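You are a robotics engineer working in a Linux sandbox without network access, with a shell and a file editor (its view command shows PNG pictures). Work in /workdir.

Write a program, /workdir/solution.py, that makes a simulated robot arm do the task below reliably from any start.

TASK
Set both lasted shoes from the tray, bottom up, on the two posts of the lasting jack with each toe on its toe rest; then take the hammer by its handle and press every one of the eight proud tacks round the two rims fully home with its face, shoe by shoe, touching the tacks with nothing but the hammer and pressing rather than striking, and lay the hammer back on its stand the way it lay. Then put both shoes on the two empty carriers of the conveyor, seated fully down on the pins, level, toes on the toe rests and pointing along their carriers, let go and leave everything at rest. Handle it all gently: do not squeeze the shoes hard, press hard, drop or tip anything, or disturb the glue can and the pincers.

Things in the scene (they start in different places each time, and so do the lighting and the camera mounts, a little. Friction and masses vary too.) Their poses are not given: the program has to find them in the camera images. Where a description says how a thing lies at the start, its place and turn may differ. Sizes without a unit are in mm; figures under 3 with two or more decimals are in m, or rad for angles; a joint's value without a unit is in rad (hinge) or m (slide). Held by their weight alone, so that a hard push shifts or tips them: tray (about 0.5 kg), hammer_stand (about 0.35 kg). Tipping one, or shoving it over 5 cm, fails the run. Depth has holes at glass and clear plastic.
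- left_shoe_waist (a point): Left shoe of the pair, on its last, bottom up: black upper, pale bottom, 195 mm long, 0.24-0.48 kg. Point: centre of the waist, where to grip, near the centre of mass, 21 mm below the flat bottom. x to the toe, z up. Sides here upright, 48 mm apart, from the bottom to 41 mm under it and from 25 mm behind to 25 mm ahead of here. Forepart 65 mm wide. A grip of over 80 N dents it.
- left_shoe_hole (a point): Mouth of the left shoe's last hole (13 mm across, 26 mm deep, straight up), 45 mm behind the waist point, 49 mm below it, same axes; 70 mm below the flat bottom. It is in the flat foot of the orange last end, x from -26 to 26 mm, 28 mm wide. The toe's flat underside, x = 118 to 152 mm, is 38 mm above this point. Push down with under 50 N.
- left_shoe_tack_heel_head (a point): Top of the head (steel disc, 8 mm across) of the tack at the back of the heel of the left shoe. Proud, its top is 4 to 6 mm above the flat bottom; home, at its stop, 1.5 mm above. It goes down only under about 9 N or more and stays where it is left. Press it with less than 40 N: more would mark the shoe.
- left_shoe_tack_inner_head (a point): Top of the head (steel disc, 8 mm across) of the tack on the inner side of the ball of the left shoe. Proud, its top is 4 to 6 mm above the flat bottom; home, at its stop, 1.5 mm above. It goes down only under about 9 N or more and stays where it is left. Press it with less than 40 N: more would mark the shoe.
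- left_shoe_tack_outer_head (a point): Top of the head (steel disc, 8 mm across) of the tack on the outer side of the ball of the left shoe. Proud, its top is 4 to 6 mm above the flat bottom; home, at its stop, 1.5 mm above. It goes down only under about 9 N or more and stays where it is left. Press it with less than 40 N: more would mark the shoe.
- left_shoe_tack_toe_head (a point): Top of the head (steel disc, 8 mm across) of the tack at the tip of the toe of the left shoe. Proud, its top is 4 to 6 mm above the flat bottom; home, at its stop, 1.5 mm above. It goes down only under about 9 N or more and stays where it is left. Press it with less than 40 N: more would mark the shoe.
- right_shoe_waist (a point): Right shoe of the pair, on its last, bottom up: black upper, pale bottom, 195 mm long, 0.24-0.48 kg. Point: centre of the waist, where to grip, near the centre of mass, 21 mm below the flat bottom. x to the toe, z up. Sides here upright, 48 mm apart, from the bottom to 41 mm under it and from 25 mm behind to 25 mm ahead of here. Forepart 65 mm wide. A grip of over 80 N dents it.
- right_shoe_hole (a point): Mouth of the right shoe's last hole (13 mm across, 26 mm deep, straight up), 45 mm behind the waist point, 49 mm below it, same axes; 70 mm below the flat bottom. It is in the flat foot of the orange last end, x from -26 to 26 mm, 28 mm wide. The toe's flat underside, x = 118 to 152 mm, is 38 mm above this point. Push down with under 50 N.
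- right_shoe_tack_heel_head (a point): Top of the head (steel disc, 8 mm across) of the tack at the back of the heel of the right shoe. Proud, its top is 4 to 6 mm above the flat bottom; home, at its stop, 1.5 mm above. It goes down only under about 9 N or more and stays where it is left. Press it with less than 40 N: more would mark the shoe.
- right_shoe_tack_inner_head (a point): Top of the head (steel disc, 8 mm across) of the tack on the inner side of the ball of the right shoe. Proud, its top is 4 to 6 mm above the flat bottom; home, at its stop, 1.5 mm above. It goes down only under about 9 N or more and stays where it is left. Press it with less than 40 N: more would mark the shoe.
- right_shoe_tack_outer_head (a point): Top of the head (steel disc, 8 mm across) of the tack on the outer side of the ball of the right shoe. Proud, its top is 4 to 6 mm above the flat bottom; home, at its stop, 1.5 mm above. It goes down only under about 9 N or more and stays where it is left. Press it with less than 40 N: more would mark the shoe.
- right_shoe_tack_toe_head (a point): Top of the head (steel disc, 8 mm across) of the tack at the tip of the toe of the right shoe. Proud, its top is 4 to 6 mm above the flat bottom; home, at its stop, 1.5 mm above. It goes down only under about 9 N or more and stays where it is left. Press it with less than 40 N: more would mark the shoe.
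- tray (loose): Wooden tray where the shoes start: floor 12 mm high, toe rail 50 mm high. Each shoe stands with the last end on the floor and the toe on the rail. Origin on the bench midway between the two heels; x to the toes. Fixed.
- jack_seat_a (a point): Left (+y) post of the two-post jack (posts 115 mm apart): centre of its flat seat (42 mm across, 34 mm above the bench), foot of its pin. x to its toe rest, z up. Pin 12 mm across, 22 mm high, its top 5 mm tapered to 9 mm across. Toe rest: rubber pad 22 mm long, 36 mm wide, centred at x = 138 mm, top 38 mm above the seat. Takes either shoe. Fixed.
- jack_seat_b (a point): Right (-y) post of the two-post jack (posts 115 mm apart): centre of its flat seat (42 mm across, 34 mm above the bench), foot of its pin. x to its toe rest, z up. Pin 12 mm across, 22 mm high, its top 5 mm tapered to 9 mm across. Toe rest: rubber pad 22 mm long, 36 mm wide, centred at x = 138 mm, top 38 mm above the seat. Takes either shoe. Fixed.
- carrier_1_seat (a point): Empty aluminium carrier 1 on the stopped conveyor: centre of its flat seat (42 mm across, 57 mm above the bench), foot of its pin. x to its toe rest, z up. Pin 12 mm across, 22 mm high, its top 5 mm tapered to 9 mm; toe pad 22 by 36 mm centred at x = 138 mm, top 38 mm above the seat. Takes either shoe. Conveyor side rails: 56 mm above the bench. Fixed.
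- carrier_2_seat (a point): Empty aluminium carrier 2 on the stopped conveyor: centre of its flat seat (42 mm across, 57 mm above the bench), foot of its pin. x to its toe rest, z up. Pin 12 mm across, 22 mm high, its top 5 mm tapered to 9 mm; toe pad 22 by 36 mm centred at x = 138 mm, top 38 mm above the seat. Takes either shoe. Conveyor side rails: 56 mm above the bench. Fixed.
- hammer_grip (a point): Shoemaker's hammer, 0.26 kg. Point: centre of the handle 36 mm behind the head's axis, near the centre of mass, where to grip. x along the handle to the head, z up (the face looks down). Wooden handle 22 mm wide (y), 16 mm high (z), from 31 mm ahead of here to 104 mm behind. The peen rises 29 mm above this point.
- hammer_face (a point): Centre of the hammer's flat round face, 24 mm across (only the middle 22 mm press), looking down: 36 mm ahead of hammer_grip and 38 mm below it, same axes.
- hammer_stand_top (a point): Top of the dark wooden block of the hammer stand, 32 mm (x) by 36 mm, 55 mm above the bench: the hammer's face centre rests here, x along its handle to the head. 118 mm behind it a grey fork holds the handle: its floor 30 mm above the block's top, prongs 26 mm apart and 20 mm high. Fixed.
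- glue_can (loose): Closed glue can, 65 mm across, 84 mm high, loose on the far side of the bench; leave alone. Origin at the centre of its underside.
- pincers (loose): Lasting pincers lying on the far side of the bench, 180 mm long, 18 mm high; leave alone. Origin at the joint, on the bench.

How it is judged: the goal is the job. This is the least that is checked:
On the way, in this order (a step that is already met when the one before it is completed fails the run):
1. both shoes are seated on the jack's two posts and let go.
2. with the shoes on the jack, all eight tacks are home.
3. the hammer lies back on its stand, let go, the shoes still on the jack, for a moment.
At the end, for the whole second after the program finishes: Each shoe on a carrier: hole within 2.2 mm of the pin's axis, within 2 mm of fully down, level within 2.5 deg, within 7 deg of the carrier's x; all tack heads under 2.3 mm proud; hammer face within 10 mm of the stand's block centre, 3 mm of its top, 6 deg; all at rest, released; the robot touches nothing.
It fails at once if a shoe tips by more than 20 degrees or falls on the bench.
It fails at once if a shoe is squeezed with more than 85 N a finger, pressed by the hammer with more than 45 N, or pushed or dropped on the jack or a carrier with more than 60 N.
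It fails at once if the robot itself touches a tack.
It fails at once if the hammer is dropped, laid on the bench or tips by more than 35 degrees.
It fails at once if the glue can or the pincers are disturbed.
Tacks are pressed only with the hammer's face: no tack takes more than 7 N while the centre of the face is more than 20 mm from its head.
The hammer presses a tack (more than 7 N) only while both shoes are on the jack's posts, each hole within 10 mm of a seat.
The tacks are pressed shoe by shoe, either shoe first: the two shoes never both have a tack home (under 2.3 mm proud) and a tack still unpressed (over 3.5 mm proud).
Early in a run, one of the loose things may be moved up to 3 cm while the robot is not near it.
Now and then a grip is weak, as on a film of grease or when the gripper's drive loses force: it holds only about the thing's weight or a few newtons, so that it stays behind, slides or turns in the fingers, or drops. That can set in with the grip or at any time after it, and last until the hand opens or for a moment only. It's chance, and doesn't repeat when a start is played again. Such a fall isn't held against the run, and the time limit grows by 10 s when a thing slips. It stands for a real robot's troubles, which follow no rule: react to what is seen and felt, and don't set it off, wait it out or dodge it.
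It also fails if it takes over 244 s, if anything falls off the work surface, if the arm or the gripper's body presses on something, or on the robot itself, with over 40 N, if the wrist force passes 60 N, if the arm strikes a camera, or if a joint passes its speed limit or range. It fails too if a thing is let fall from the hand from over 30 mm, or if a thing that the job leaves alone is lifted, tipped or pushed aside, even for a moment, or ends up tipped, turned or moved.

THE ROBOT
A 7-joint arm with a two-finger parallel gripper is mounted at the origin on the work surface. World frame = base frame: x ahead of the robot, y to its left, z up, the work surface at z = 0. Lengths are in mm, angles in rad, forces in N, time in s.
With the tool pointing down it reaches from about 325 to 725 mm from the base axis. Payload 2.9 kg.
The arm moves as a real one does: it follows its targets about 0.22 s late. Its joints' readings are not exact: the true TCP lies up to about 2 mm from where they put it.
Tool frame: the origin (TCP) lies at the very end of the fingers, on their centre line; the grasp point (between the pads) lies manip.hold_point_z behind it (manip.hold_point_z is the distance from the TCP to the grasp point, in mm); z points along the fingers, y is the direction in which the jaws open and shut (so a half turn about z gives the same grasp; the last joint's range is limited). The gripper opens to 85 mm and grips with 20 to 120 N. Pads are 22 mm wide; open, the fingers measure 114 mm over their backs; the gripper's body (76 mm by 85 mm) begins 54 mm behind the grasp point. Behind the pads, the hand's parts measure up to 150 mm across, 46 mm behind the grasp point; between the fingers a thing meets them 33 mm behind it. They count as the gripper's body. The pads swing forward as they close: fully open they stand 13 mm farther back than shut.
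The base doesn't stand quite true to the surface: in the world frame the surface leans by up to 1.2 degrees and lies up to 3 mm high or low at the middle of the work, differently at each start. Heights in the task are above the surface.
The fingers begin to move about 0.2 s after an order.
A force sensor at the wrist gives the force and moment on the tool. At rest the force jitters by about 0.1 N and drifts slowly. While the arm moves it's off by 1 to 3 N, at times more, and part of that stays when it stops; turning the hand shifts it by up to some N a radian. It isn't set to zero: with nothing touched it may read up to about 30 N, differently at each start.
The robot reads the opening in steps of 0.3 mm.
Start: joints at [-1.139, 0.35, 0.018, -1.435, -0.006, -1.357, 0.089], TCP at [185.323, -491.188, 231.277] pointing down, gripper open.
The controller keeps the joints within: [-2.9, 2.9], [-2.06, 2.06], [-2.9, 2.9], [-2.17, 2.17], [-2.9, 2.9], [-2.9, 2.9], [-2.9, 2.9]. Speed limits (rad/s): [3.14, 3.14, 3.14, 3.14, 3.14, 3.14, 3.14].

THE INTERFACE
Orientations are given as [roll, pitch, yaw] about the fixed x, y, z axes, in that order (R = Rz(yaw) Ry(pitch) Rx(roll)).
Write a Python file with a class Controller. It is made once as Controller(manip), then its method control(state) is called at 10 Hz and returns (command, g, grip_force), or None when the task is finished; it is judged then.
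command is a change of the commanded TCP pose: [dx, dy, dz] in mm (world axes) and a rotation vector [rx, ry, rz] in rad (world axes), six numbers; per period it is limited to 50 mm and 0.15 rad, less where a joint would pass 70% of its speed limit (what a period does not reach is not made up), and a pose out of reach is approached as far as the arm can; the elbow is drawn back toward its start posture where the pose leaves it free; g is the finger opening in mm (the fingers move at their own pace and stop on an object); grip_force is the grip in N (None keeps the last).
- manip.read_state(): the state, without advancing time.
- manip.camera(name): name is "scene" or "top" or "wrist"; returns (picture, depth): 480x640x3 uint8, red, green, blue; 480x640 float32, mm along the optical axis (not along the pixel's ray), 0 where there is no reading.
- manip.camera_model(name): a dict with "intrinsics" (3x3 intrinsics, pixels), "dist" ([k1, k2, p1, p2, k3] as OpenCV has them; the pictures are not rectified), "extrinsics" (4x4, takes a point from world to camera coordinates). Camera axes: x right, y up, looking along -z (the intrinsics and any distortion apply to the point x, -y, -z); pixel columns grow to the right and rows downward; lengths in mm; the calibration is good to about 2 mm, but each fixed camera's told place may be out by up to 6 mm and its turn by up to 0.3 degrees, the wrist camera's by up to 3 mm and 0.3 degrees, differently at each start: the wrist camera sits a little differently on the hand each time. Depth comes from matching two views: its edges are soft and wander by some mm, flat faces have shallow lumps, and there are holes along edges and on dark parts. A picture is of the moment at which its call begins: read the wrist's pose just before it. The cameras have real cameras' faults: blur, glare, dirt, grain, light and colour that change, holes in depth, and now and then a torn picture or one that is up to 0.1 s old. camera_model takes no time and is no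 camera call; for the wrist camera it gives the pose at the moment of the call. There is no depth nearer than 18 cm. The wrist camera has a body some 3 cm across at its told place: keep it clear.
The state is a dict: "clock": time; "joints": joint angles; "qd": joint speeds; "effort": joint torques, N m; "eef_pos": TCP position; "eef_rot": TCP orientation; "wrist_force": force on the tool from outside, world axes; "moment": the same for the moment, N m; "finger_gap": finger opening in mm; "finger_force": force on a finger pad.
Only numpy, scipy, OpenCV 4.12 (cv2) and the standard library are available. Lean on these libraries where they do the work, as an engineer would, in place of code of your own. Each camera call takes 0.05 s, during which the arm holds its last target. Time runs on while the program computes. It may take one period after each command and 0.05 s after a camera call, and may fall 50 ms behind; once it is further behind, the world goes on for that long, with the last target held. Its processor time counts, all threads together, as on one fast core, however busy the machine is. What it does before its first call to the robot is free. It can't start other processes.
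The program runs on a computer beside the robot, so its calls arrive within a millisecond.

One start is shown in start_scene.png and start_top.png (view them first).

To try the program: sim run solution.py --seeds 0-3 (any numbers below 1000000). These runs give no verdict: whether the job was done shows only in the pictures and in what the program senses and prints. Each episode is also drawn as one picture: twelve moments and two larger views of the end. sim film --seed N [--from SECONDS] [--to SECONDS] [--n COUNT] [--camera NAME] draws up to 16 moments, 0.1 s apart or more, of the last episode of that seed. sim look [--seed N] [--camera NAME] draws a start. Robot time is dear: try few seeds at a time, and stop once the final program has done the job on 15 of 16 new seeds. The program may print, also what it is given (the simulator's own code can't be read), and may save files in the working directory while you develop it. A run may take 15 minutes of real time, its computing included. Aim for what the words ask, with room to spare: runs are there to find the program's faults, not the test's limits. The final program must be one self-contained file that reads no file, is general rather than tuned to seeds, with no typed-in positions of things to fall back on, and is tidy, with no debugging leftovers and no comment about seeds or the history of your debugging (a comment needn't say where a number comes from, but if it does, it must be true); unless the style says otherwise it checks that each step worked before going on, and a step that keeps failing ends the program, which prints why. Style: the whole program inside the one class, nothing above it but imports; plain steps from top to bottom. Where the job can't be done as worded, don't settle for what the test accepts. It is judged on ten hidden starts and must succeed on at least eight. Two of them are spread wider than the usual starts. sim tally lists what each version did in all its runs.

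View /workdir/start_scene.png

View /workdir/start_top.png

```bash
cd /workdir; ls -la; sim --help; sim run --help; sim look --help; sim film --help; nproc; python3 -c "import cv2,scipy,numpy;print(cv2.__version__,scipy.__version__,numpy.__version__)"; python3 -c "import matplotlib"
```

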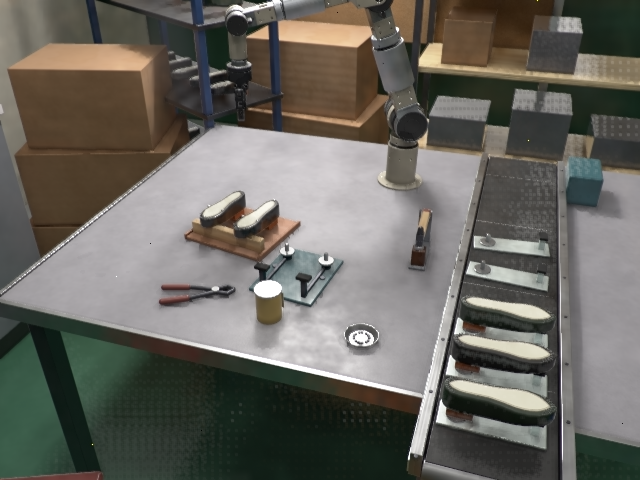

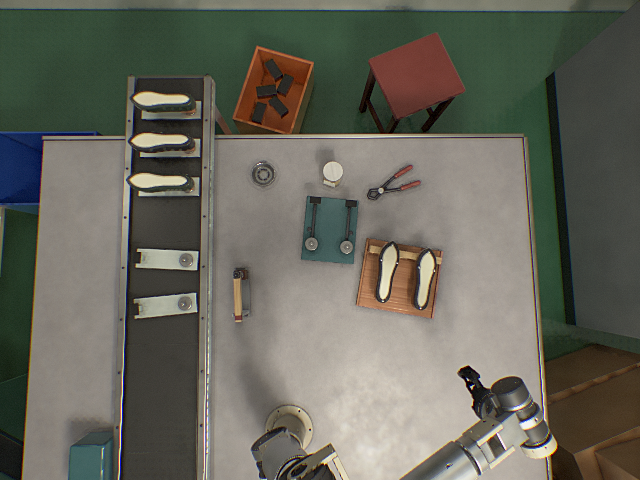

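```text
total 796
drwxr-xr-x  3 agent agent   4096 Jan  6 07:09 .
drwxr-xr-x 23 root  root    4096 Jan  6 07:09 ..
drwxr-xr-x  2 agent agent   4096 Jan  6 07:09 pics
-rw-r--r--  1 agent agent 345387 Jan  1  1970 start_scene.png
-rw-r--r--  1 agent agent 452573 Jan  1  1970 start_top.png
usage: sim [-h] {run,look,film,tally} ...

positional arguments:
  {run,look,film,tally}

options:
  -h, --help            show this help message and exit
usage: sim run [-h] [--seeds SEEDS] [--film] program

positional arguments:
  program

options:
  -h, --help     show this help message and exit
  --seeds SEEDS
  --film
usage: sim look [-h] [--seed SEED] [--camera CAMERA]

options:
  -h, --help       show this help message and exit
  --seed SEED
  --camera CAMERA
usage: sim film [-h] [--seed SEED] [--from START] [--to STOP] [--n N]
                [--camera CAMERA]

options:
  -h, --help       show this help message and exit
  --seed SEED
  --from START
  --to STOP
  --n N
  --camera CAMERA
4
4.12.0 1.16.1 2.3.5
Traceback (most recent call last):
  File "<string>", line 1, in <module>
    import matplotlib
ModuleNotFoundError: No module named 'matplotlib'
```

```bash
cd /workdir; mkdir -p d; cat > p0.py <<'E'
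import numpy as np, pickle, time, os
class Controller:
    def __init__(s, m):
        s.m=m; s.n=0
        print([a for a in dir(m) if not a.startswith('_')], m.hold_point_z)
    def control(s, st):
        np.set_printoptions(precision=3,suppress=True)
        print(st)
        out={}
        for c in ('scene','top','wrist'):
            out[c]=(s.m.camera_model(c),)+tuple(s.m.camera(c)); print(c,out[c][0])
        out['st']=st
        pickle.dump(out,open('/workdir/d/s_%d.pkl'%(time.time()*1000),'wb'))
        return None
E
sim run p0.py --seeds 0-5; ls d pics
```

```text
seed 0: ran (1.45 s)
  peaks (forces smoothed over 0.04 s; joint_speed as a share of its limit): {'wrist_N': 0.15, 'joint_speed': 0.0}
  printed:
    ['Unreachable', 'camera', 'camera_model', 'hold_point_z', 'read_state'] 18.700000000000003
    {'clock': 0.0, 'joints': array([-1.135,  0.35 ,  0.022, -1.435, -0.001, -1.357,  0.091]), 'qd': array([-0.002, -0.002, -0.002,  0.001,  0.001,  0.002,  0.   ]), 'effort': array([ -0.175, -34.925,  -1.187,  17.313,  -1.127,   0.048,   0.03 ]), 'eef_pos': array([ 190.969, -489.33 ,  230.758]), 'eef_rot': array([-3.135, -0.   , -1.204]), 'wrist_force': array([  7.214,  14.007, -23.47 ]), 'moment': array([ 0.454, -0.017,  0.127]), 'finger_force': 0.0, 'finger_gap': 85.408}
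    scene {'intrinsics': array([[616.667,   0.   , 319.5  ],
           [  0.   , 616.667, 239.5  ],
           [  0.   ,   0.   ,   1.   ]]), 'dist': array([0., 0., 0., 0., 0.]), 'extrinsics': array([[   -0.308,     0.951,     0.018,   268.502],
           [   -0.517,    -0.184,     0.836,   221.931],
           [    0.799,     0.248,     0.548, -2116.988],
           [    0.   ,     0.   ,     0.   ,     1.   ]])}
    top {'intrinsics': array([[366.18,   0.  , 321.49],
           [  0.  , 366.23, 235.12],
           [  0.  ,   0.  ,   1.  ]]), 'dist': array([-0.033,  0.037,  0.   , -0.   , -0.013]), 'extrinsics': array([[   -0.007,    -1.   ,    -0.009,  -105.398],
           [    0.996,    -0.008,     0.086,  -612.531],
           [   -0.086,    -0.008,     0.996, -1173.818],
           [    0.   ,     0.   ,     0.   ,     1.   ]])}
    wrist {'intrinsics': array([[460.33,   0.  , 321.54],
           [  0.  , 460.23, 236.64],
           [  0.  ,   0.  ,   1.  ]]), 'dist': array([ 0.007, -0.047, -0.001,  0.001,  0.032]), 'extrinsics': array([[  -0.934,   -0.358,   -0.007,   20.559],
           [   0.343,   -0.889,   -0.305, -460.131],
           [   0.103,   -0.287,    0.952, -540.128],
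           [   0.   ,    0.   ,    0.   ,    1.   ]])}
seed 1: ran (1.45 s)
  peaks (forces smoothed over 0.04 s; joint_speed as a share of its limit): {'wrist_N': 0.62, 'joint_speed': 0.01}
  printed:
    ['Unreachable', 'camera', 'camera_model', 'hold_point_z', 'read_state'] 18.700000000000003
    {'clock': 0.0, 'joints': array([-1.143,  0.355,  0.022, -1.441, -0.006, -1.356,  0.091]), 'qd': array([-0.014, -0.002,  0.002,  0.003,  0.003,  0.001,  0.001]), 'effort': array([  0.35 , -23.334,  -0.919,  12.317,  -1.899,  -0.035,   0.03 ]), 'eef_pos': array([ 184.695, -489.254,  225.916]), 'eef_rot': array([-3.141,  0.011, -1.211]), 'wrist_force': array([  2.125, -13.253,  -6.049]), 'moment': array([ 0.035, -0.014,  0.023]), 'finger_force': 0.0, 'finger_gap': 85.408}
    scene {'intrinsics': array([[616.667,   0.   , 319.5  ],
           [  0.   , 616.667, 239.5  ],
           [  0.   ,   0.   ,   1.   ]]), 'dist': array([0., 0., 0., 0., 0.]), 'extrinsics': array([[   -0.289,     0.957,     0.012,   252.469],
           [   -0.497,    -0.16 ,     0.853,   225.249],
           [    0.818,     0.24 ,     0.522, -2103.152],
           [    0.   ,     0.   ,     0.   ,     1.   ]])}
    top {'intrinsics': array([[366.18,   0.  , 321.49],
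           [  0.  , 366.23, 235.12],
           [  0.  ,   0.  ,   1.  ]]), 'dist': array([-0.033,  0.037,  0.   , -0.   , -0.013]), 'extrinsics': array([[   -0.02 ,    -1.   ,    -0.001,   -82.825],
           [    0.997,    -0.02 ,     0.08 ,  -609.979],
           [   -0.08 ,     0.   ,     0.997, -1196.538],
           [    0.   ,     0.   ,     0.   ,     1.   ]])}
    wrist {'intrinsics': array([[460.33,   0.  , 321.54],
           [  0.  , 460.23, 236.64],
           [  0.  ,   0.  ,   1.  ]]), 'dist': array([ 0.007, -0.047, -0.001,  0.001,  0.032]), 'extrinsics': array([[  -0.936,   -0.351,   -0.001,   16.962],
           [   0.333,   -0.889,   -0.315, -455.306],
           [   0.11 ,   -0.296,    0.949, -539.448],
           [   0.   ,    0.   ,    0.   ,    1.   ]])}
seed 2: ran (1.45 s)
  peaks (forces smoothed over 0.04 s; joint_speed as a share of its limit): {'wrist_N': 0.29, 'joint_speed': 0.0}
  printed:
    ['Unreachable', 'camera', 'camera_model', 'hold_point_z', 'read_state'] 18.700000000000003
    {'clock': 0.0, 'joints': array([-1.135,  0.35 ,  0.022, -1.441, -0.006, -1.357,  0.091]), 'qd': array([-0.002, -0.001,  0.   , -0.001,  0.002,  0.   ,  0.   ]), 'effort': array([ -0.296, -34.827,  -1.289,  12.202,  -2.127,   0.049,  -0.005]), 'eef_pos': array([ 188.544, -487.594,  228.578]), 'eef_rot': array([-3.14 ,  0.006, -1.203]), 'wrist_force': array([ -0.538,  -5.133, -20.115]), 'moment': array([ 0.125, -0.296,  0.071]), 'finger_force': 0.0, 'finger_gap': 85.408}
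    scene {'intrinsics': array([[616.667,   0.   , 319.5  ],
           [  0.   , 616.667, 239.5  ],
           [  0.   ,   0.   ,   1.   ]]), 'dist': array([0., 0., 0., 0., 0.]), 'extrinsics': array([[   -0.304,     0.953,    -0.008,   288.108],
           [   -0.524,    -0.161,     0.837,   245.414],
           [    0.796,     0.259,     0.548, -2121.204],
           [    0.   ,     0.   ,     0.   ,     1.   ]])}
    top {'intrinsics': array([[366.18,   0.  , 321.49],
           [  0.  , 366.23, 235.12],
           [  0.  ,   0.  ,   1.  ]]), 'dist': array([-0.033,  0.037,  0.   , -0.   , -0.013]), 'extrinsics': array([[    0.015,    -1.   ,     0.012,  -118.746],
           [    0.995,     0.016,     0.095,  -611.813],
           [   -0.095,     0.011,     0.995, -1190.135],
           [    0.   ,     0.   ,     0.   ,     1.   ]])}
    wrist {'intrinsics': array([[460.33,   0.  , 321.54],
           [  0.  , 460.23, 236.64],
           [  0.  ,   0.  ,   1.  ]]), 'dist': array([ 0.007, -0.047, -0.001,  0.001,  0.032]), 'extrinsics': array([[  -0.933,   -0.359,   -0.001,   16.998],
           [   0.341,   -0.887,   -0.311, -455.896],
           [   0.111,   -0.291,    0.95 , -540.096],
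           [   0.   ,    0.   ,    0.   ,    1.   ]])}
seed 3: ran (1.45 s)
  peaks (forces smoothed over 0.04 s; joint_speed as a share of its limit): {'wrist_N': 0.98, 'joint_speed': 0.0}
  printed:
    ['Unreachable', 'camera', 'camera_model', 'hold_point_z', 'read_state'] 18.700000000000003
    {'clock': 0.0, 'joints': array([-1.135,  0.355,  0.022, -1.441, -0.006, -1.356,  0.091]), 'qd': array([ 0.009,  0.   ,  0.001, -0.002,  0.007, -0.001,  0.   ]), 'effort': array([ -0.559, -23.474,  -1.447,  12.161,  -1.991,   0.001,   0.037]), 'eef_pos': array([ 188.409, -487.937,  225.857]), 'eef_rot': array([-3.141,  0.011, -1.204]), 'wrist_force': array([ 6.581, -0.08 ,  0.51 ]), 'moment': array([-0.008, -0.089,  0.047]), 'finger_force': 0.0, 'finger_gap': 85.408}
    scene {'intrinsics': array([[616.667,   0.   , 319.5  ],
           [  0.   , 616.667, 239.5  ],
           [  0.   ,   0.   ,   1.   ]]), 'dist': array([0., 0., 0., 0., 0.]), 'extrinsics': array([[   -0.304,     0.953,    -0.007,   289.322],
           [   -0.536,    -0.164,     0.828,   253.39 ],
           [    0.788,     0.256,     0.561, -2112.037],
           [    0.   ,     0.   ,     0.   ,     1.   ]])}
    top {'intrinsics': array([[366.18,   0.  , 321.49],
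           [  0.  , 366.23, 235.12],
           [  0.  ,   0.  ,   1.  ]]), 'dist': array([-0.033,  0.037,  0.   , -0.   , -0.013]), 'extrinsics': array([[    0.024,    -1.   ,    -0.014,   -97.222],
           [    0.996,     0.022,     0.082,  -587.328],
           [   -0.081,    -0.016,     0.997, -1199.235],
           [    0.   ,     0.   ,     0.   ,     1.   ]])}
    wrist {'intrinsics': array([[460.33,   0.  , 321.54],
           [  0.  , 460.23, 236.64],
           [  0.  ,   0.  ,   1.  ]]), 'dist': array([ 0.007, -0.047, -0.001,  0.001,  0.032]), 'extrinsics': array([[  -0.934,   -0.358,   -0.001,   16.92 ],
           [   0.34 ,   -0.886,   -0.315, -455.5  ],
           [   0.112,   -0.294,    0.949, -539.344],
           [   0.   ,    0.   ,    0.   ,    1.   ]])}
seed 4: ran (1.45 s)
  peaks (forces smoothed over 0.04 s; joint_speed as a share of its limit): {'wrist_N': 0.32, 'joint_speed': 0.01}
  printed:
    ['Unreachable', 'camera', 'camera_model', 'hold_point_z', 'read_state'] 18.700000000000003
    {'clock': 0.0, 'joints': array([-1.143,  0.35 ,  0.022, -1.441, -0.006, -1.356,  0.091]), 'qd': array([-0.007, -0.001, -0.005, -0.   , -0.006, -0.002, -0.   ]), 'effort': array([  0.288, -35.278,  -1.015,  12.3  ,  -2.161,  -0.007,  -0.013]), 'eef_pos': array([ 184.487, -489.508,  228.549]), 'eef_rot': array([-3.14 ,  0.005, -1.212]), 'wrist_force': array([-16.317,  -1.316,  -4.964]), 'moment': array([-0.061,  0.44 ,  0.131]), 'finger_force': 0.0, 'finger_gap': 85.408}
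    scene {'intrinsics': array([[616.667,   0.   , 319.5  ],
           [  0.   , 616.667, 239.5  ],
           [  0.   ,   0.   ,   1.   ]]), 'dist': array([0., 0., 0., 0., 0.]), 'extrinsics': array([[   -0.296,     0.955,    -0.007,   250.031],
           [   -0.498,    -0.148,     0.855,   203.556],
           [    0.815,     0.257,     0.519, -2134.379],
           [    0.   ,     0.   ,     0.   ,     1.   ]])}
    top {'intrinsics': array([[366.18,   0.  , 321.49],
           [  0.  , 366.23, 235.12],
           [  0.  ,   0.  ,   1.  ]]), 'dist': array([-0.033,  0.037,  0.   , -0.   , -0.013]), 'extrinsics': array([[    0.012,    -1.   ,    -0.011,   -96.507],
           [    0.996,     0.011,     0.088,  -612.521],
           [   -0.088,    -0.012,     0.996, -1199.316],
           [    0.   ,     0.   ,     0.   ,     1.   ]])}
    wrist {'intrinsics': array([[460.33,   0.  , 321.54],
           [  0.  , 460.23, 236.64],
           [  0.  ,   0.  ,   1.  ]]), 'dist': array([ 0.007, -0.047, -0.001,  0.001,  0.032]), 'extrinsics': array([[  -0.936,   -0.351,   -0.002,   17.136],
           [   0.334,   -0.89 ,   -0.31 , -456.674],
           [   0.108,   -0.291,    0.951, -539.664],
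           [   0.   ,    0.   ,    0.   ,    1.   ]])}
seed 5: ran (1.45 s)
  peaks (forces smoothed over 0.04 s; joint_speed as a share of its limit): {'wrist_N': 0.22, 'joint_speed': 0.0}
  printed:
    ['Unreachable', 'camera', 'camera_model', 'hold_point_z', 'read_state'] 18.700000000000003
    {'clock': 0.0, 'joints': array([-1.135,  0.355,  0.022, -1.435, -0.007, -1.359,  0.091]), 'qd': array([-0.002, -0.001, -0.   ,  0.   ,  0.   , -0.002, -0.001]), 'effort': array([ -0.609, -23.151,  -1.586,  17.262,  -2.088,   0.069,   0.044]), 'eef_pos': array([ 189.195, -489.49 ,  228.469]), 'eef_rot': array([-3.141,  0.007, -1.203]), 'wrist_force': array([  3.264, -16.496,  -3.204]), 'moment': array([-1.121, -0.125, -0.479]), 'finger_force': 0.0, 'finger_gap': 85.408}
    scene {'intrinsics': array([[616.667,   0.   , 319.5  ],
           [  0.   , 616.667, 239.5  ],
           [  0.   ,   0.   ,   1.   ]]), 'dist': array([0., 0., 0., 0., 0.]), 'extrinsics': array([[   -0.319,     0.947,     0.035,   294.615],
           [   -0.505,    -0.202,     0.839,   213.387],
           [    0.802,     0.25 ,     0.542, -2110.491],
           [    0.   ,     0.   ,     0.   ,     1.   ]])}
    top {'intrinsics': array([[366.18,   0.  , 321.49],
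           [  0.  , 366.23, 235.12],
           [  0.  ,   0.  ,   1.  ]]), 'dist': array([-0.033,  0.037,  0.   , -0.   , -0.013]), 'extrinsics': array([[   -0.016,    -1.   ,     0.   ,   -97.521],
           [    0.997,    -0.016,     0.081,  -600.746],
           [   -0.081,     0.002,     0.997, -1185.078],
           [    0.   ,     0.   ,     0.   ,     1.   ]])}
    wrist {'intrinsics': array([[460.33,   0.  , 321.54],
           [  0.  , 460.23, 236.64],
           [  0.  ,   0.  ,   1.  ]]), 'dist': array([ 0.007, -0.047, -0.001,  0.001,  0.032]), 'extrinsics': array([[  -0.934,   -0.358,   -0.001,   17.028],
           [   0.341,   -0.887,   -0.311, -457.856],
           [   0.111,   -0.291,    0.95 , -540.66 ],
           [   0.   ,    0.   ,    0.   ,    1.   ]])}
6 run
d:
s_1799219490258.pkl
s_1799219490268.pkl
s_1799219490281.pkl
s_1799219490294.pkl
s_1799219494343.pkl
s_1799219494475.pkl

pics:
```

```bash
cd /workdir; cat > v0.py <<'E'
import pickle,glob,cv2,numpy as np
from scipy.spatial.transform import Rotation as Ro
np.set_printoptions(precision=3,suppress=True)
def ortho(cm,img,z,x0=200,x1=900,y0=-500,y1=550,s=1):
    X,Y=np.meshgrid(np.arange(x1,x0,-s),np.arange(y1,y0,-s),indexing='ij')
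    P=np.stack([X,Y,np.full(X.shape,z),np.ones(X.shape)],-1).reshape(-1,4)@cm['extrinsics'].T
    P=P[:,:3]*[1,-1,-1]
    uv=cv2.projectPoints(P,np.zeros(3),np.zeros(3),cm['intrinsics'],cm['dist'])[0].reshape(*X.shape,2).astype('f')
    return cv2.remap(img,uv,None,cv2.INTER_CUBIC)
if __name__=='__main__':
  ims=[];ds=[]
  for f in sorted(glob.glob('d/s_*.pkl')):
    d=pickle.load(open(f,'rb'));cm,im,de=d['top']
    ims.append(ortho(cm,im,50,s=1.5)[...,::-1])
    st=d['st'];T=np.eye(4);T[:3,:3]=Ro.from_euler('xyz',st['eef_rot']).as_matrix();T[:3,3]=st['eef_pos']
    print(np.linalg.inv(d['wrist'][0]['extrinsics']@T))
    v,u=np.mgrid[:480,:640];n=cv2.undistortPoints(np.stack([u,v],-1).reshape(-1,1,2).astype('f'),cm['intrinsics'],cm['dist']).reshape(480,640,2)
    P=np.stack([n[...,0]*de,-n[...,1]*de,-de,de*0+1],-1)@np.linalg.inv(cm['extrinsics']).T
    h=cv2.applyColorMap(np.clip((P[...,2]+20)*2,0,255).astype('u1'),cv2.COLORMAP_TURBO);h[de==0]=0
    ds.append(cv2.resize(h[120:360,100:480],None,fx=1.8,fy=1.8,interpolation=0))
  cv2.imwrite('o.png',np.vstack([np.hstack(ims[i:i+2]) for i in (0,2,4)]))
  cv2.imwrite('o2.png',np.vstack([np.hstack(ds[i:i+2]) for i in (0,2,4)]))
  cv2.imwrite('o3.png',d['wrist'][1][...,::-1])
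E
python3 v0.py
```

View /workdir/o.png

View /workdir/o2.png

View /workdir/o3.png

```text
[[  -0.001    0.952    0.305   77.688]
 [   1.       0.001    0.     -15.594]
 [   0.       0.305   -0.952 -143.263]
 [   0.       0.       0.       1.   ]]
[[  -0.       0.952    0.305   77.708]
 [   1.       0.       0.     -15.729]
 [   0.       0.305   -0.952 -143.287]
 [   0.       0.       0.       1.   ]]
[[  -0.001    0.952    0.305   77.712]
 [   1.       0.001    0.     -15.644]
 [   0.       0.305   -0.952 -143.292]
 [   0.       0.       0.       1.   ]]
[[  -0.001    0.952    0.305   77.719]
 [   1.       0.001    0.     -15.318]
 [   0.       0.305   -0.952 -143.267]
 [   0.       0.       0.       1.   ]]
[[  -0.       0.952    0.305   77.68 ]
 [   1.       0.       0.     -15.862]
 [   0.       0.305   -0.952 -143.252]
 [   0.       0.       0.       1.   ]]
[[  -0.001    0.952    0.305   77.733]
 [   1.       0.001    0.     -15.633]
 [   0.       0.305   -0.952 -143.261]
 [   0.       0.       0.       1.   ]]
```

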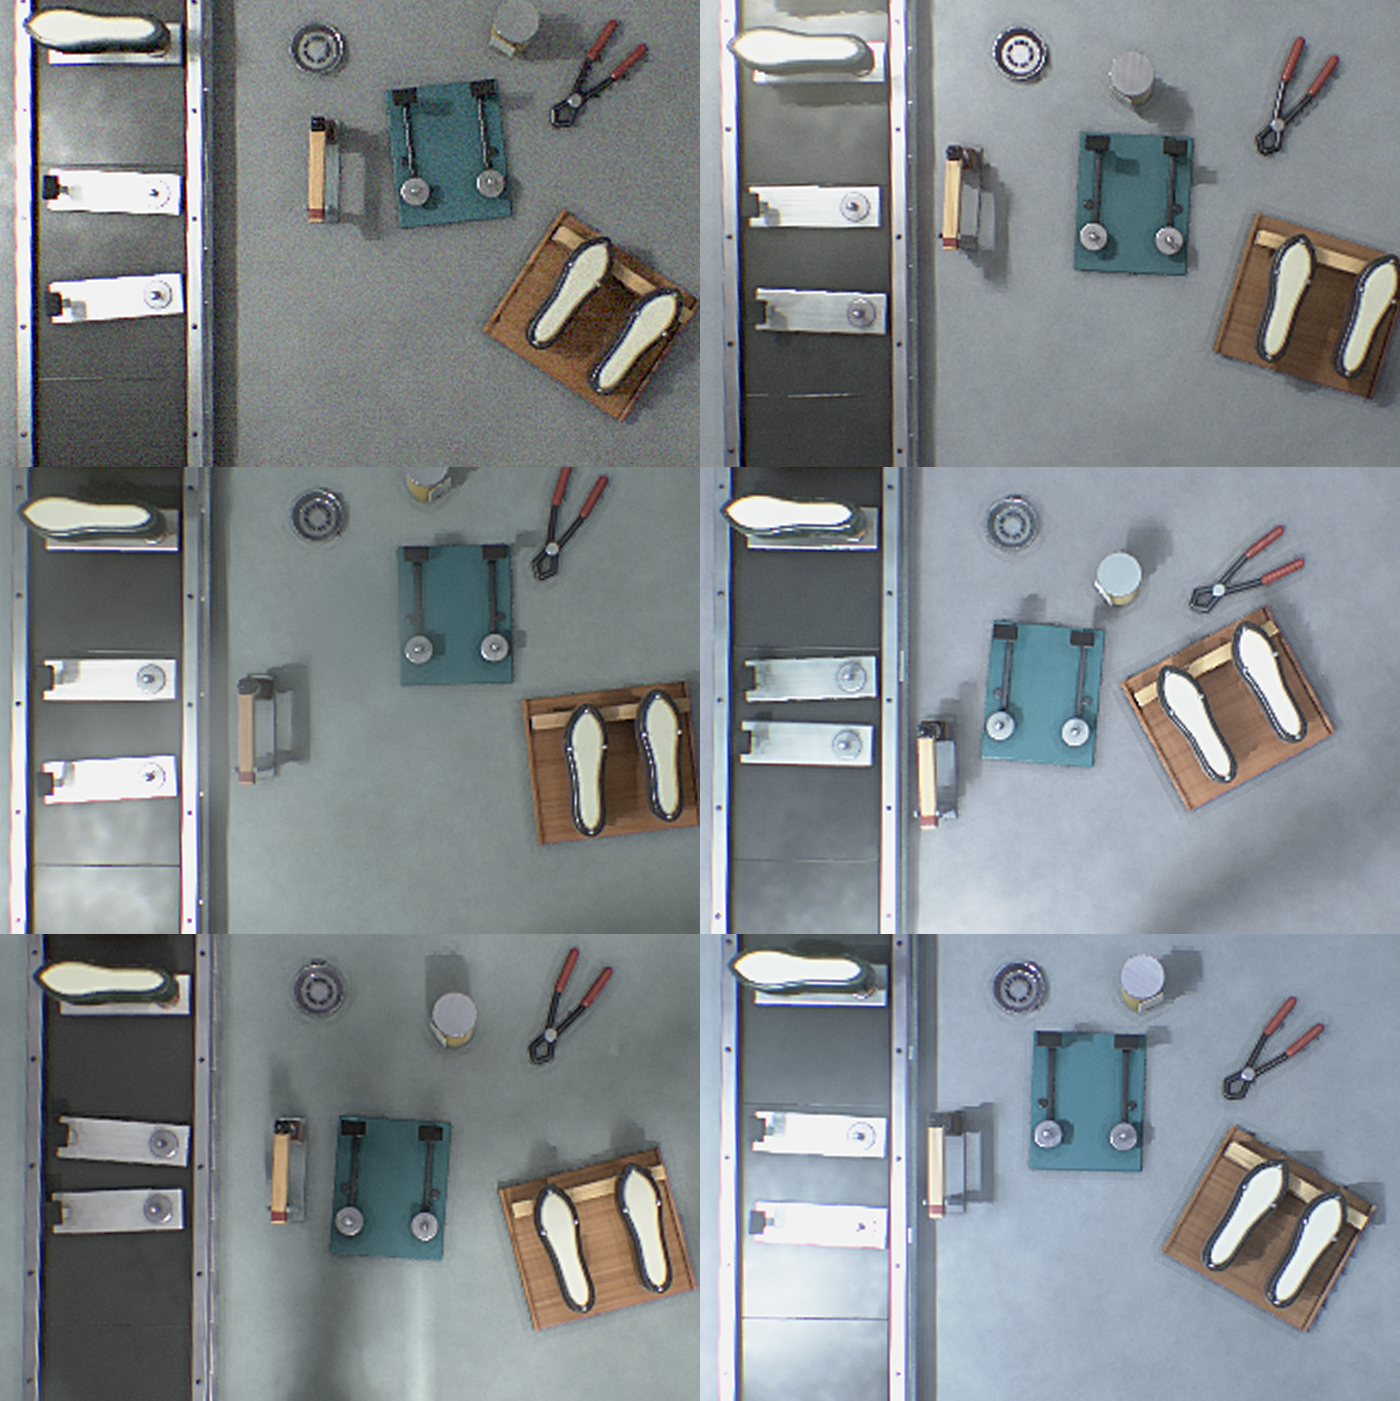

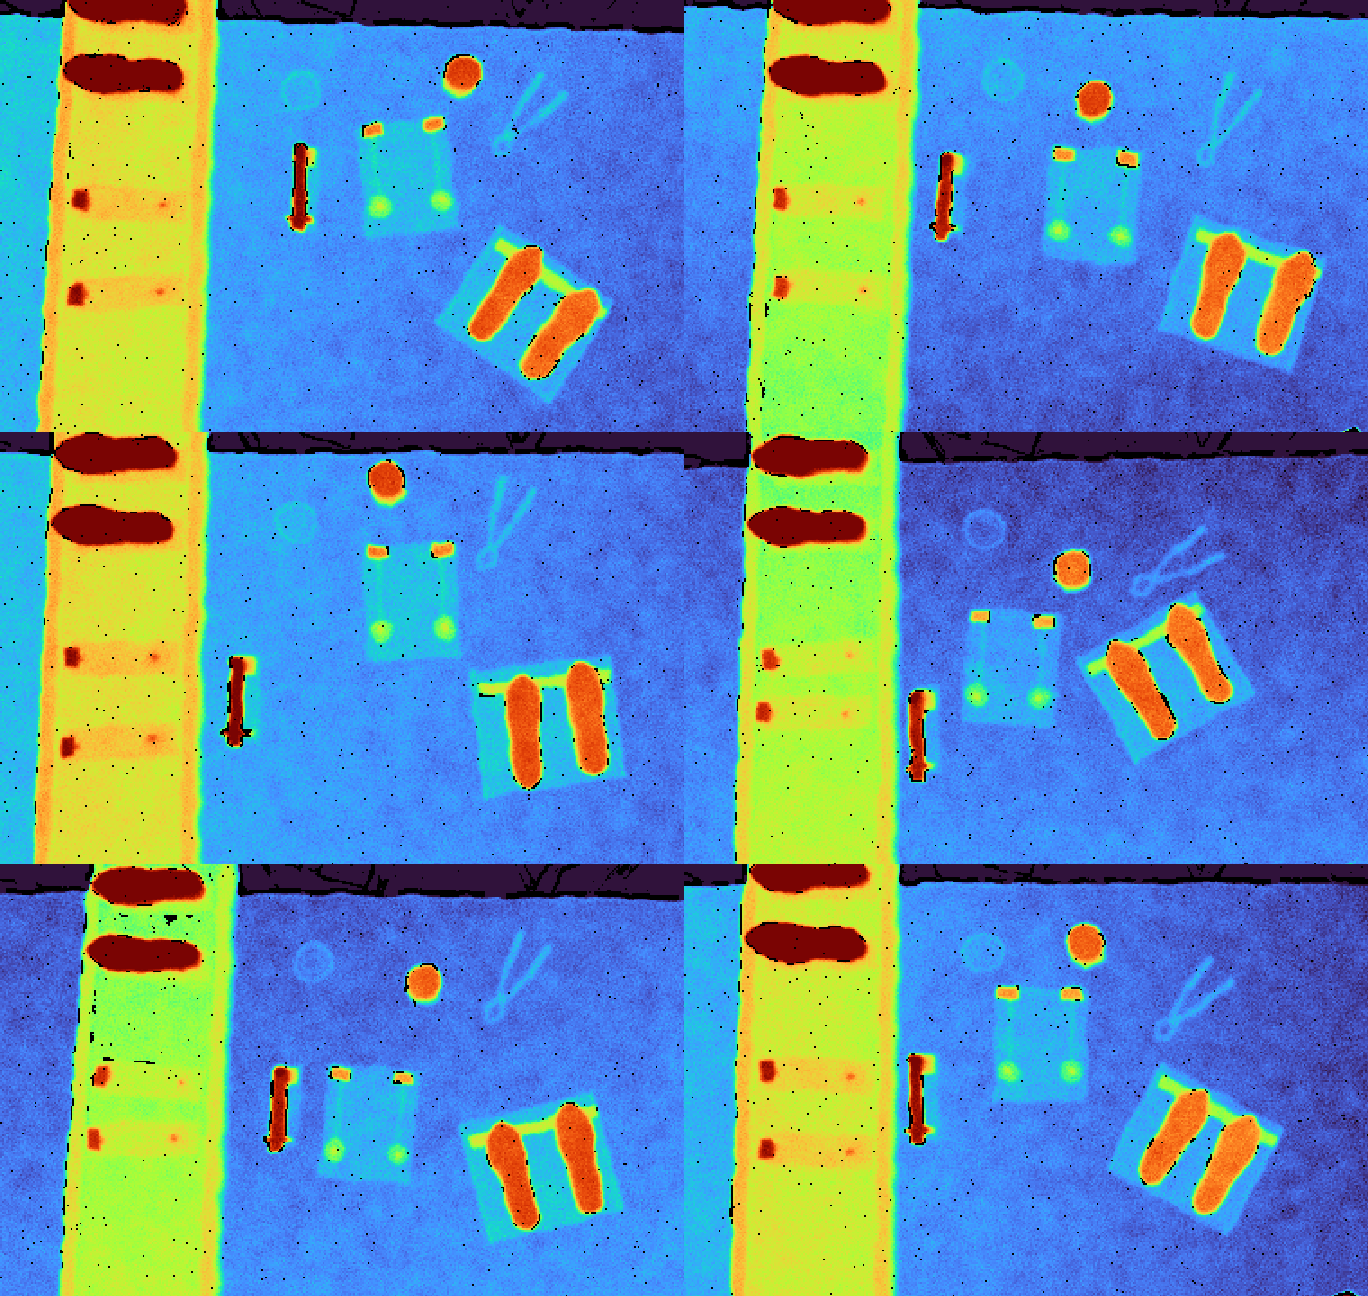

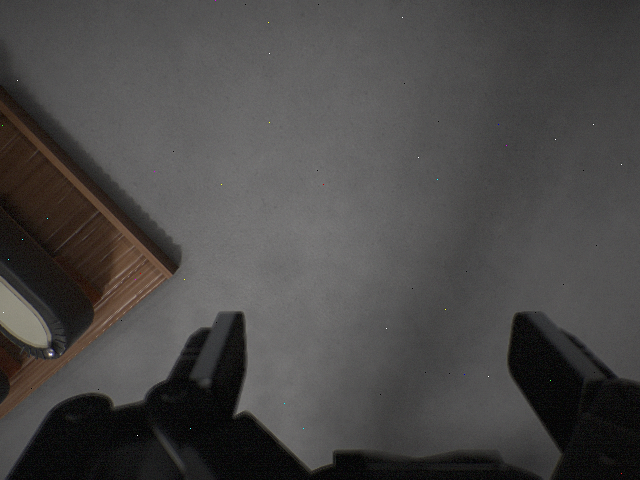

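```bash
cd /workdir; cat > v1.py <<'E'
import pickle,glob,cv2,numpy as np
from scipy import ndimage as ni
np.set_printoptions(precision=1,suppress=True)
for f in sorted(glob.glob('d/s_*.pkl')):
    d=pickle.load(open(f,'rb'));cm,im,de=d['top']
    v,u=np.mgrid[:480,:640];n=cv2.undistortPoints(np.stack([u,v],-1).reshape(-1,1,2).astype('f'),cm['intrinsics'],cm['dist']).reshape(480,640,2)
    P=(np.stack([n[...,0]*de,-n[...,1]*de,-de,de*0+1],-1)@np.linalg.inv(cm['extrinsics']).T)[...,:3]
    r=np.hypot(P[...,0],P[...,1]);ok=(de>0)&(r>250)&(r<850)&(P[...,0]>100)
    Q=P[ok&(abs(P[...,2])<25)];A=np.c_[Q[:,:2],np.ones(len(Q))];k=np.ones(len(Q),bool)
    for t in (8,5,4,4):
        c=np.linalg.lstsq(A[k],Q[k,2],rcond=None)[0];k=abs(A@c-Q[:,2])<t
    print('plane',c*[1000,1000,1],np.std((A@c-Q[:,2])[k]))
    h=P[...,2]-P[...,:2]@c[:2]-c[2]
    L,N=ni.label(ok&(h>63))
    for i in range(1,N+1):
        m=L==i
        if m.sum()<4: continue
        (cx,cy),(w,l),a=cv2.minAreaRect(P[m][:,:2].astype('f'))
        print('  ',m.sum(),np.array([cx,cy,max(w,l),min(w,l)]),np.percentile(h[m],[50,80,100]))
E
python3 v1.py
```

```text
plane [ 6.1 14.3  0.9] 2.002478101115266
   45 [ 763.3 -167.2   26.3   17.7] [71.  73.4 79.5]
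   39 [750.9 -56.7  29.1  14.7] [70.7 73.3 76.8]
   305 [642.3  64.5 147.9  38.2] [ 97.9 101.6 122.2]
   112 [613.7 457.8  38.5  37.8] [85.6 94.  97.7]
   12 [609.3 312.9  12.4   7. ] [66.5 70.5 76.3]
   900 [ 461.  -304.5  194.7   60.2] [81.6 84.5 90.5]
   126 [449.3 454.6  41.2  36.9] [87.3 94.5 99.5]
   17 [455.1 310.4  14.    9.5] [68.8 73.6 76.9]
   971 [ 395.1 -394.6  191.7   67.8] [81.4 83.9 89.7]
   7522 [ 185.9 -450.7  446.9  213.7] [578.1 604.  625. ]
   74 [ 222.9 -120.4   16.7    6.5] [629.7 633.8 637.1]
plane [ 19.8   2.4 -11.1] 2.005143264314247
   168 [785.1 304.4  69.1  15.7] [116.1 124.4 130.4]
   287 [783.9 -99.3  64.   55.4] [82.2 84.8 90.6]
   40 [682.2 -46.5  28.9  15.1] [70.4 72.3 76.8]
   334 [601.2 165.8 152.4  33.7] [ 96.6 100.6 120.6]
   50 [ 675.9 -161.2   29.    17.2] [70.2 72.9 76.5]
   109 [592.3 461.2  47.3  31.2] [85.6 92.9 96.8]
   15 [588.5 317.5  14.1  10.4] [69.5 71.8 76.6]
   938 [ 453.9 -323.5  186.9   64. ] [81.2 83.5 88.9]
   952 [ 427.7 -444.7  190.5   66.2] [80.9 83.3 88.9]
   115 [432.7 452.3  42.8  37.1] [85.6 92.  99.9]
   20 [432.3 308.6  17.   12.8] [67.6 70.1 76.7]
   8069 [ 202.5 -481.6  536.9  197.3] [581.8 613.4 635.9]
   69 [ 220.2 -126.2   15.9    7.5] [636.1 640.6 643.6]
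plane [-0.4 12.4  5.9] 1.9937416387795877
   144 [783.9 309.6  58.2  13.4] [118.7 126.5 132.3]
   54 [ 768.8 -187.3   33.5   17. ] [69.6 72.3 76.4]
   40 [765.7 -72.   25.5  14.1] [69.9 72.9 75.4]
   104 [582.9 461.1  38.9  33.6] [85.6 93.3 98.9]
   19 [581.4 319.1  13.1  12.4] [68.5 72.6 78.3]
   350 [503.5 169.  147.6  36.5] [ 99.1 102.2 122.1]
   1001 [ 469.9 -438.3  192.8   62.4] [81.6 84.  89.7]
   944 [ 449.  -324.6  189.5   57. ] [82.  84.6 90.3]
   21 [440.6 321.2  18.5   9.5] [69.1 72.2 77.2]
   103 [424.3 463.   38.8  33.6] [86.3 94.2 98.8]
   7538 [ 204.1 -483.7  507.   204.2] [574.3 593.6 615.7]
   12 [ 207.7 -473.6   26.2    7.8] [312.4 323.1 328.3]
   4 [ 206.2 -467.3    8.1    1.9] [337.2 343.5 345.9]
   59 [ 224.8 -116.1   10.4    5.6] [622.8 629.1 631.7]
plane [-17.3   4.1   7.2] 2.011441853616907
   24 [790.6 305.7  19.5   4.4] [104.8 113.1 123.4]
   308 [735.1 -76.6  64.4  58.8] [82.8 84.9 90. ]
   864 [ 575.7 -295.   189.7   65.7] [81.5 84.  90. ]
   32 [651.9  90.7  26.2  12.2] [70.4 72.4 75.2]
   44 [639.1 -24.5  29.1  13.7] [69.6 73.1 75.2]
   933 [ 517.2 -194.2  195.    62.5] [82.2 84.7 92.2]
   110 [580.7 463.   38.5  34.4] [87.5 93.2 96.6]
   15 [585.7 325.5  12.9  10.9] [65.9 68.7 74.7]
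   366 [442.  199.3 151.9  34.2] [ 97.  100.8 121.3]
   110 [488.  476.2  38.3  35.9] [85.8 93.6 98. ]
   12 [482.2 331.2  10.1   9.5] [68.6 70.9 75.2]
   7385 [ 198.5 -460.   470.1  190.2] [563.3 589.7 612. ]
plane [-13.7  -3.9   7.1] 2.00496255046033
   82 [794.5 292.4  40.8   6.7] [107.6 121.8 131.1]
   271 [ 775.3 -130.8   62.5   55.9] [82.2 85.  90.6]
   109 [598.2 449.8  40.3  35. ] [ 87.3  94.7 100. ]
   369 [541.9 122.9 152.3  34.1] [ 98.6 102.4 122.4]
   38 [606.5  16.1  26.2  14.6] [71.4 74.5 76.1]
   29 [599.  -96.6  22.8  10.3] [69.5 71.8 73.3]
   11 [588.5 305.   10.    9. ] [65.9 71.3 77.4]
   949 [ 462.1 -410.8  191.3   64.5] [82.1 84.7 94.1]
   920 [ 429.  -289.3  190.2   65.6] [82.5 85.  92.5]
   108 [482.6 454.9  42.3  32.1] [87.9 94.1 98.6]
   23 [486.7 315.4  17.2  13.5] [68.8 74.7 79.4]
   634 [ 204.  -472.6   84.    79.8] [338.9 387.9 453.6]
   6387 [ 198.1 -470.1  484.3  189. ] [563.5 587.5 607.2]
plane [ 0.2 17.4  0.8] 1.9986143667219807
   250 [ 819.4 -112.3   62.    45.7] [81.5 83.6 87.4]
   7 [799.4 285.8   7.8   1.3] [110.8 119.4 124.8]
   47 [740.5  27.4  32.   14.3] [68.4 71.  73.4]
   45 [737.7 -86.9  29.1  16.5] [69.1 71.2 75.1]
   353 [552.9 183.4 151.3  36.7] [ 98.  101.7 120.9]
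   114 [607.9 448.2  42.7  33.8] [86.3 93.1 99.1]
   19 [592.8 304.8  15.5  12.8] [68.5 71.4 74.5]
   926 [ 481.1 -265.   190.1   61.1] [81.3 83.7 90.8]
   954 [ 427.8 -359.   189.4   66.4] [81.  83.3 90.4]
   105 [470.  446.5  34.7  34.6] [85.9 93.  99.8]
   20 [462.7 304.2  13.9  13.6] [68.2 72.6 76.5]
   7835 [ 199.7 -452.2  458.6  199. ] [577.4 602.8 623.7]
   25 [ 220.7 -120.7    8.7    2.8] [627.4 630.8 633.5]
```

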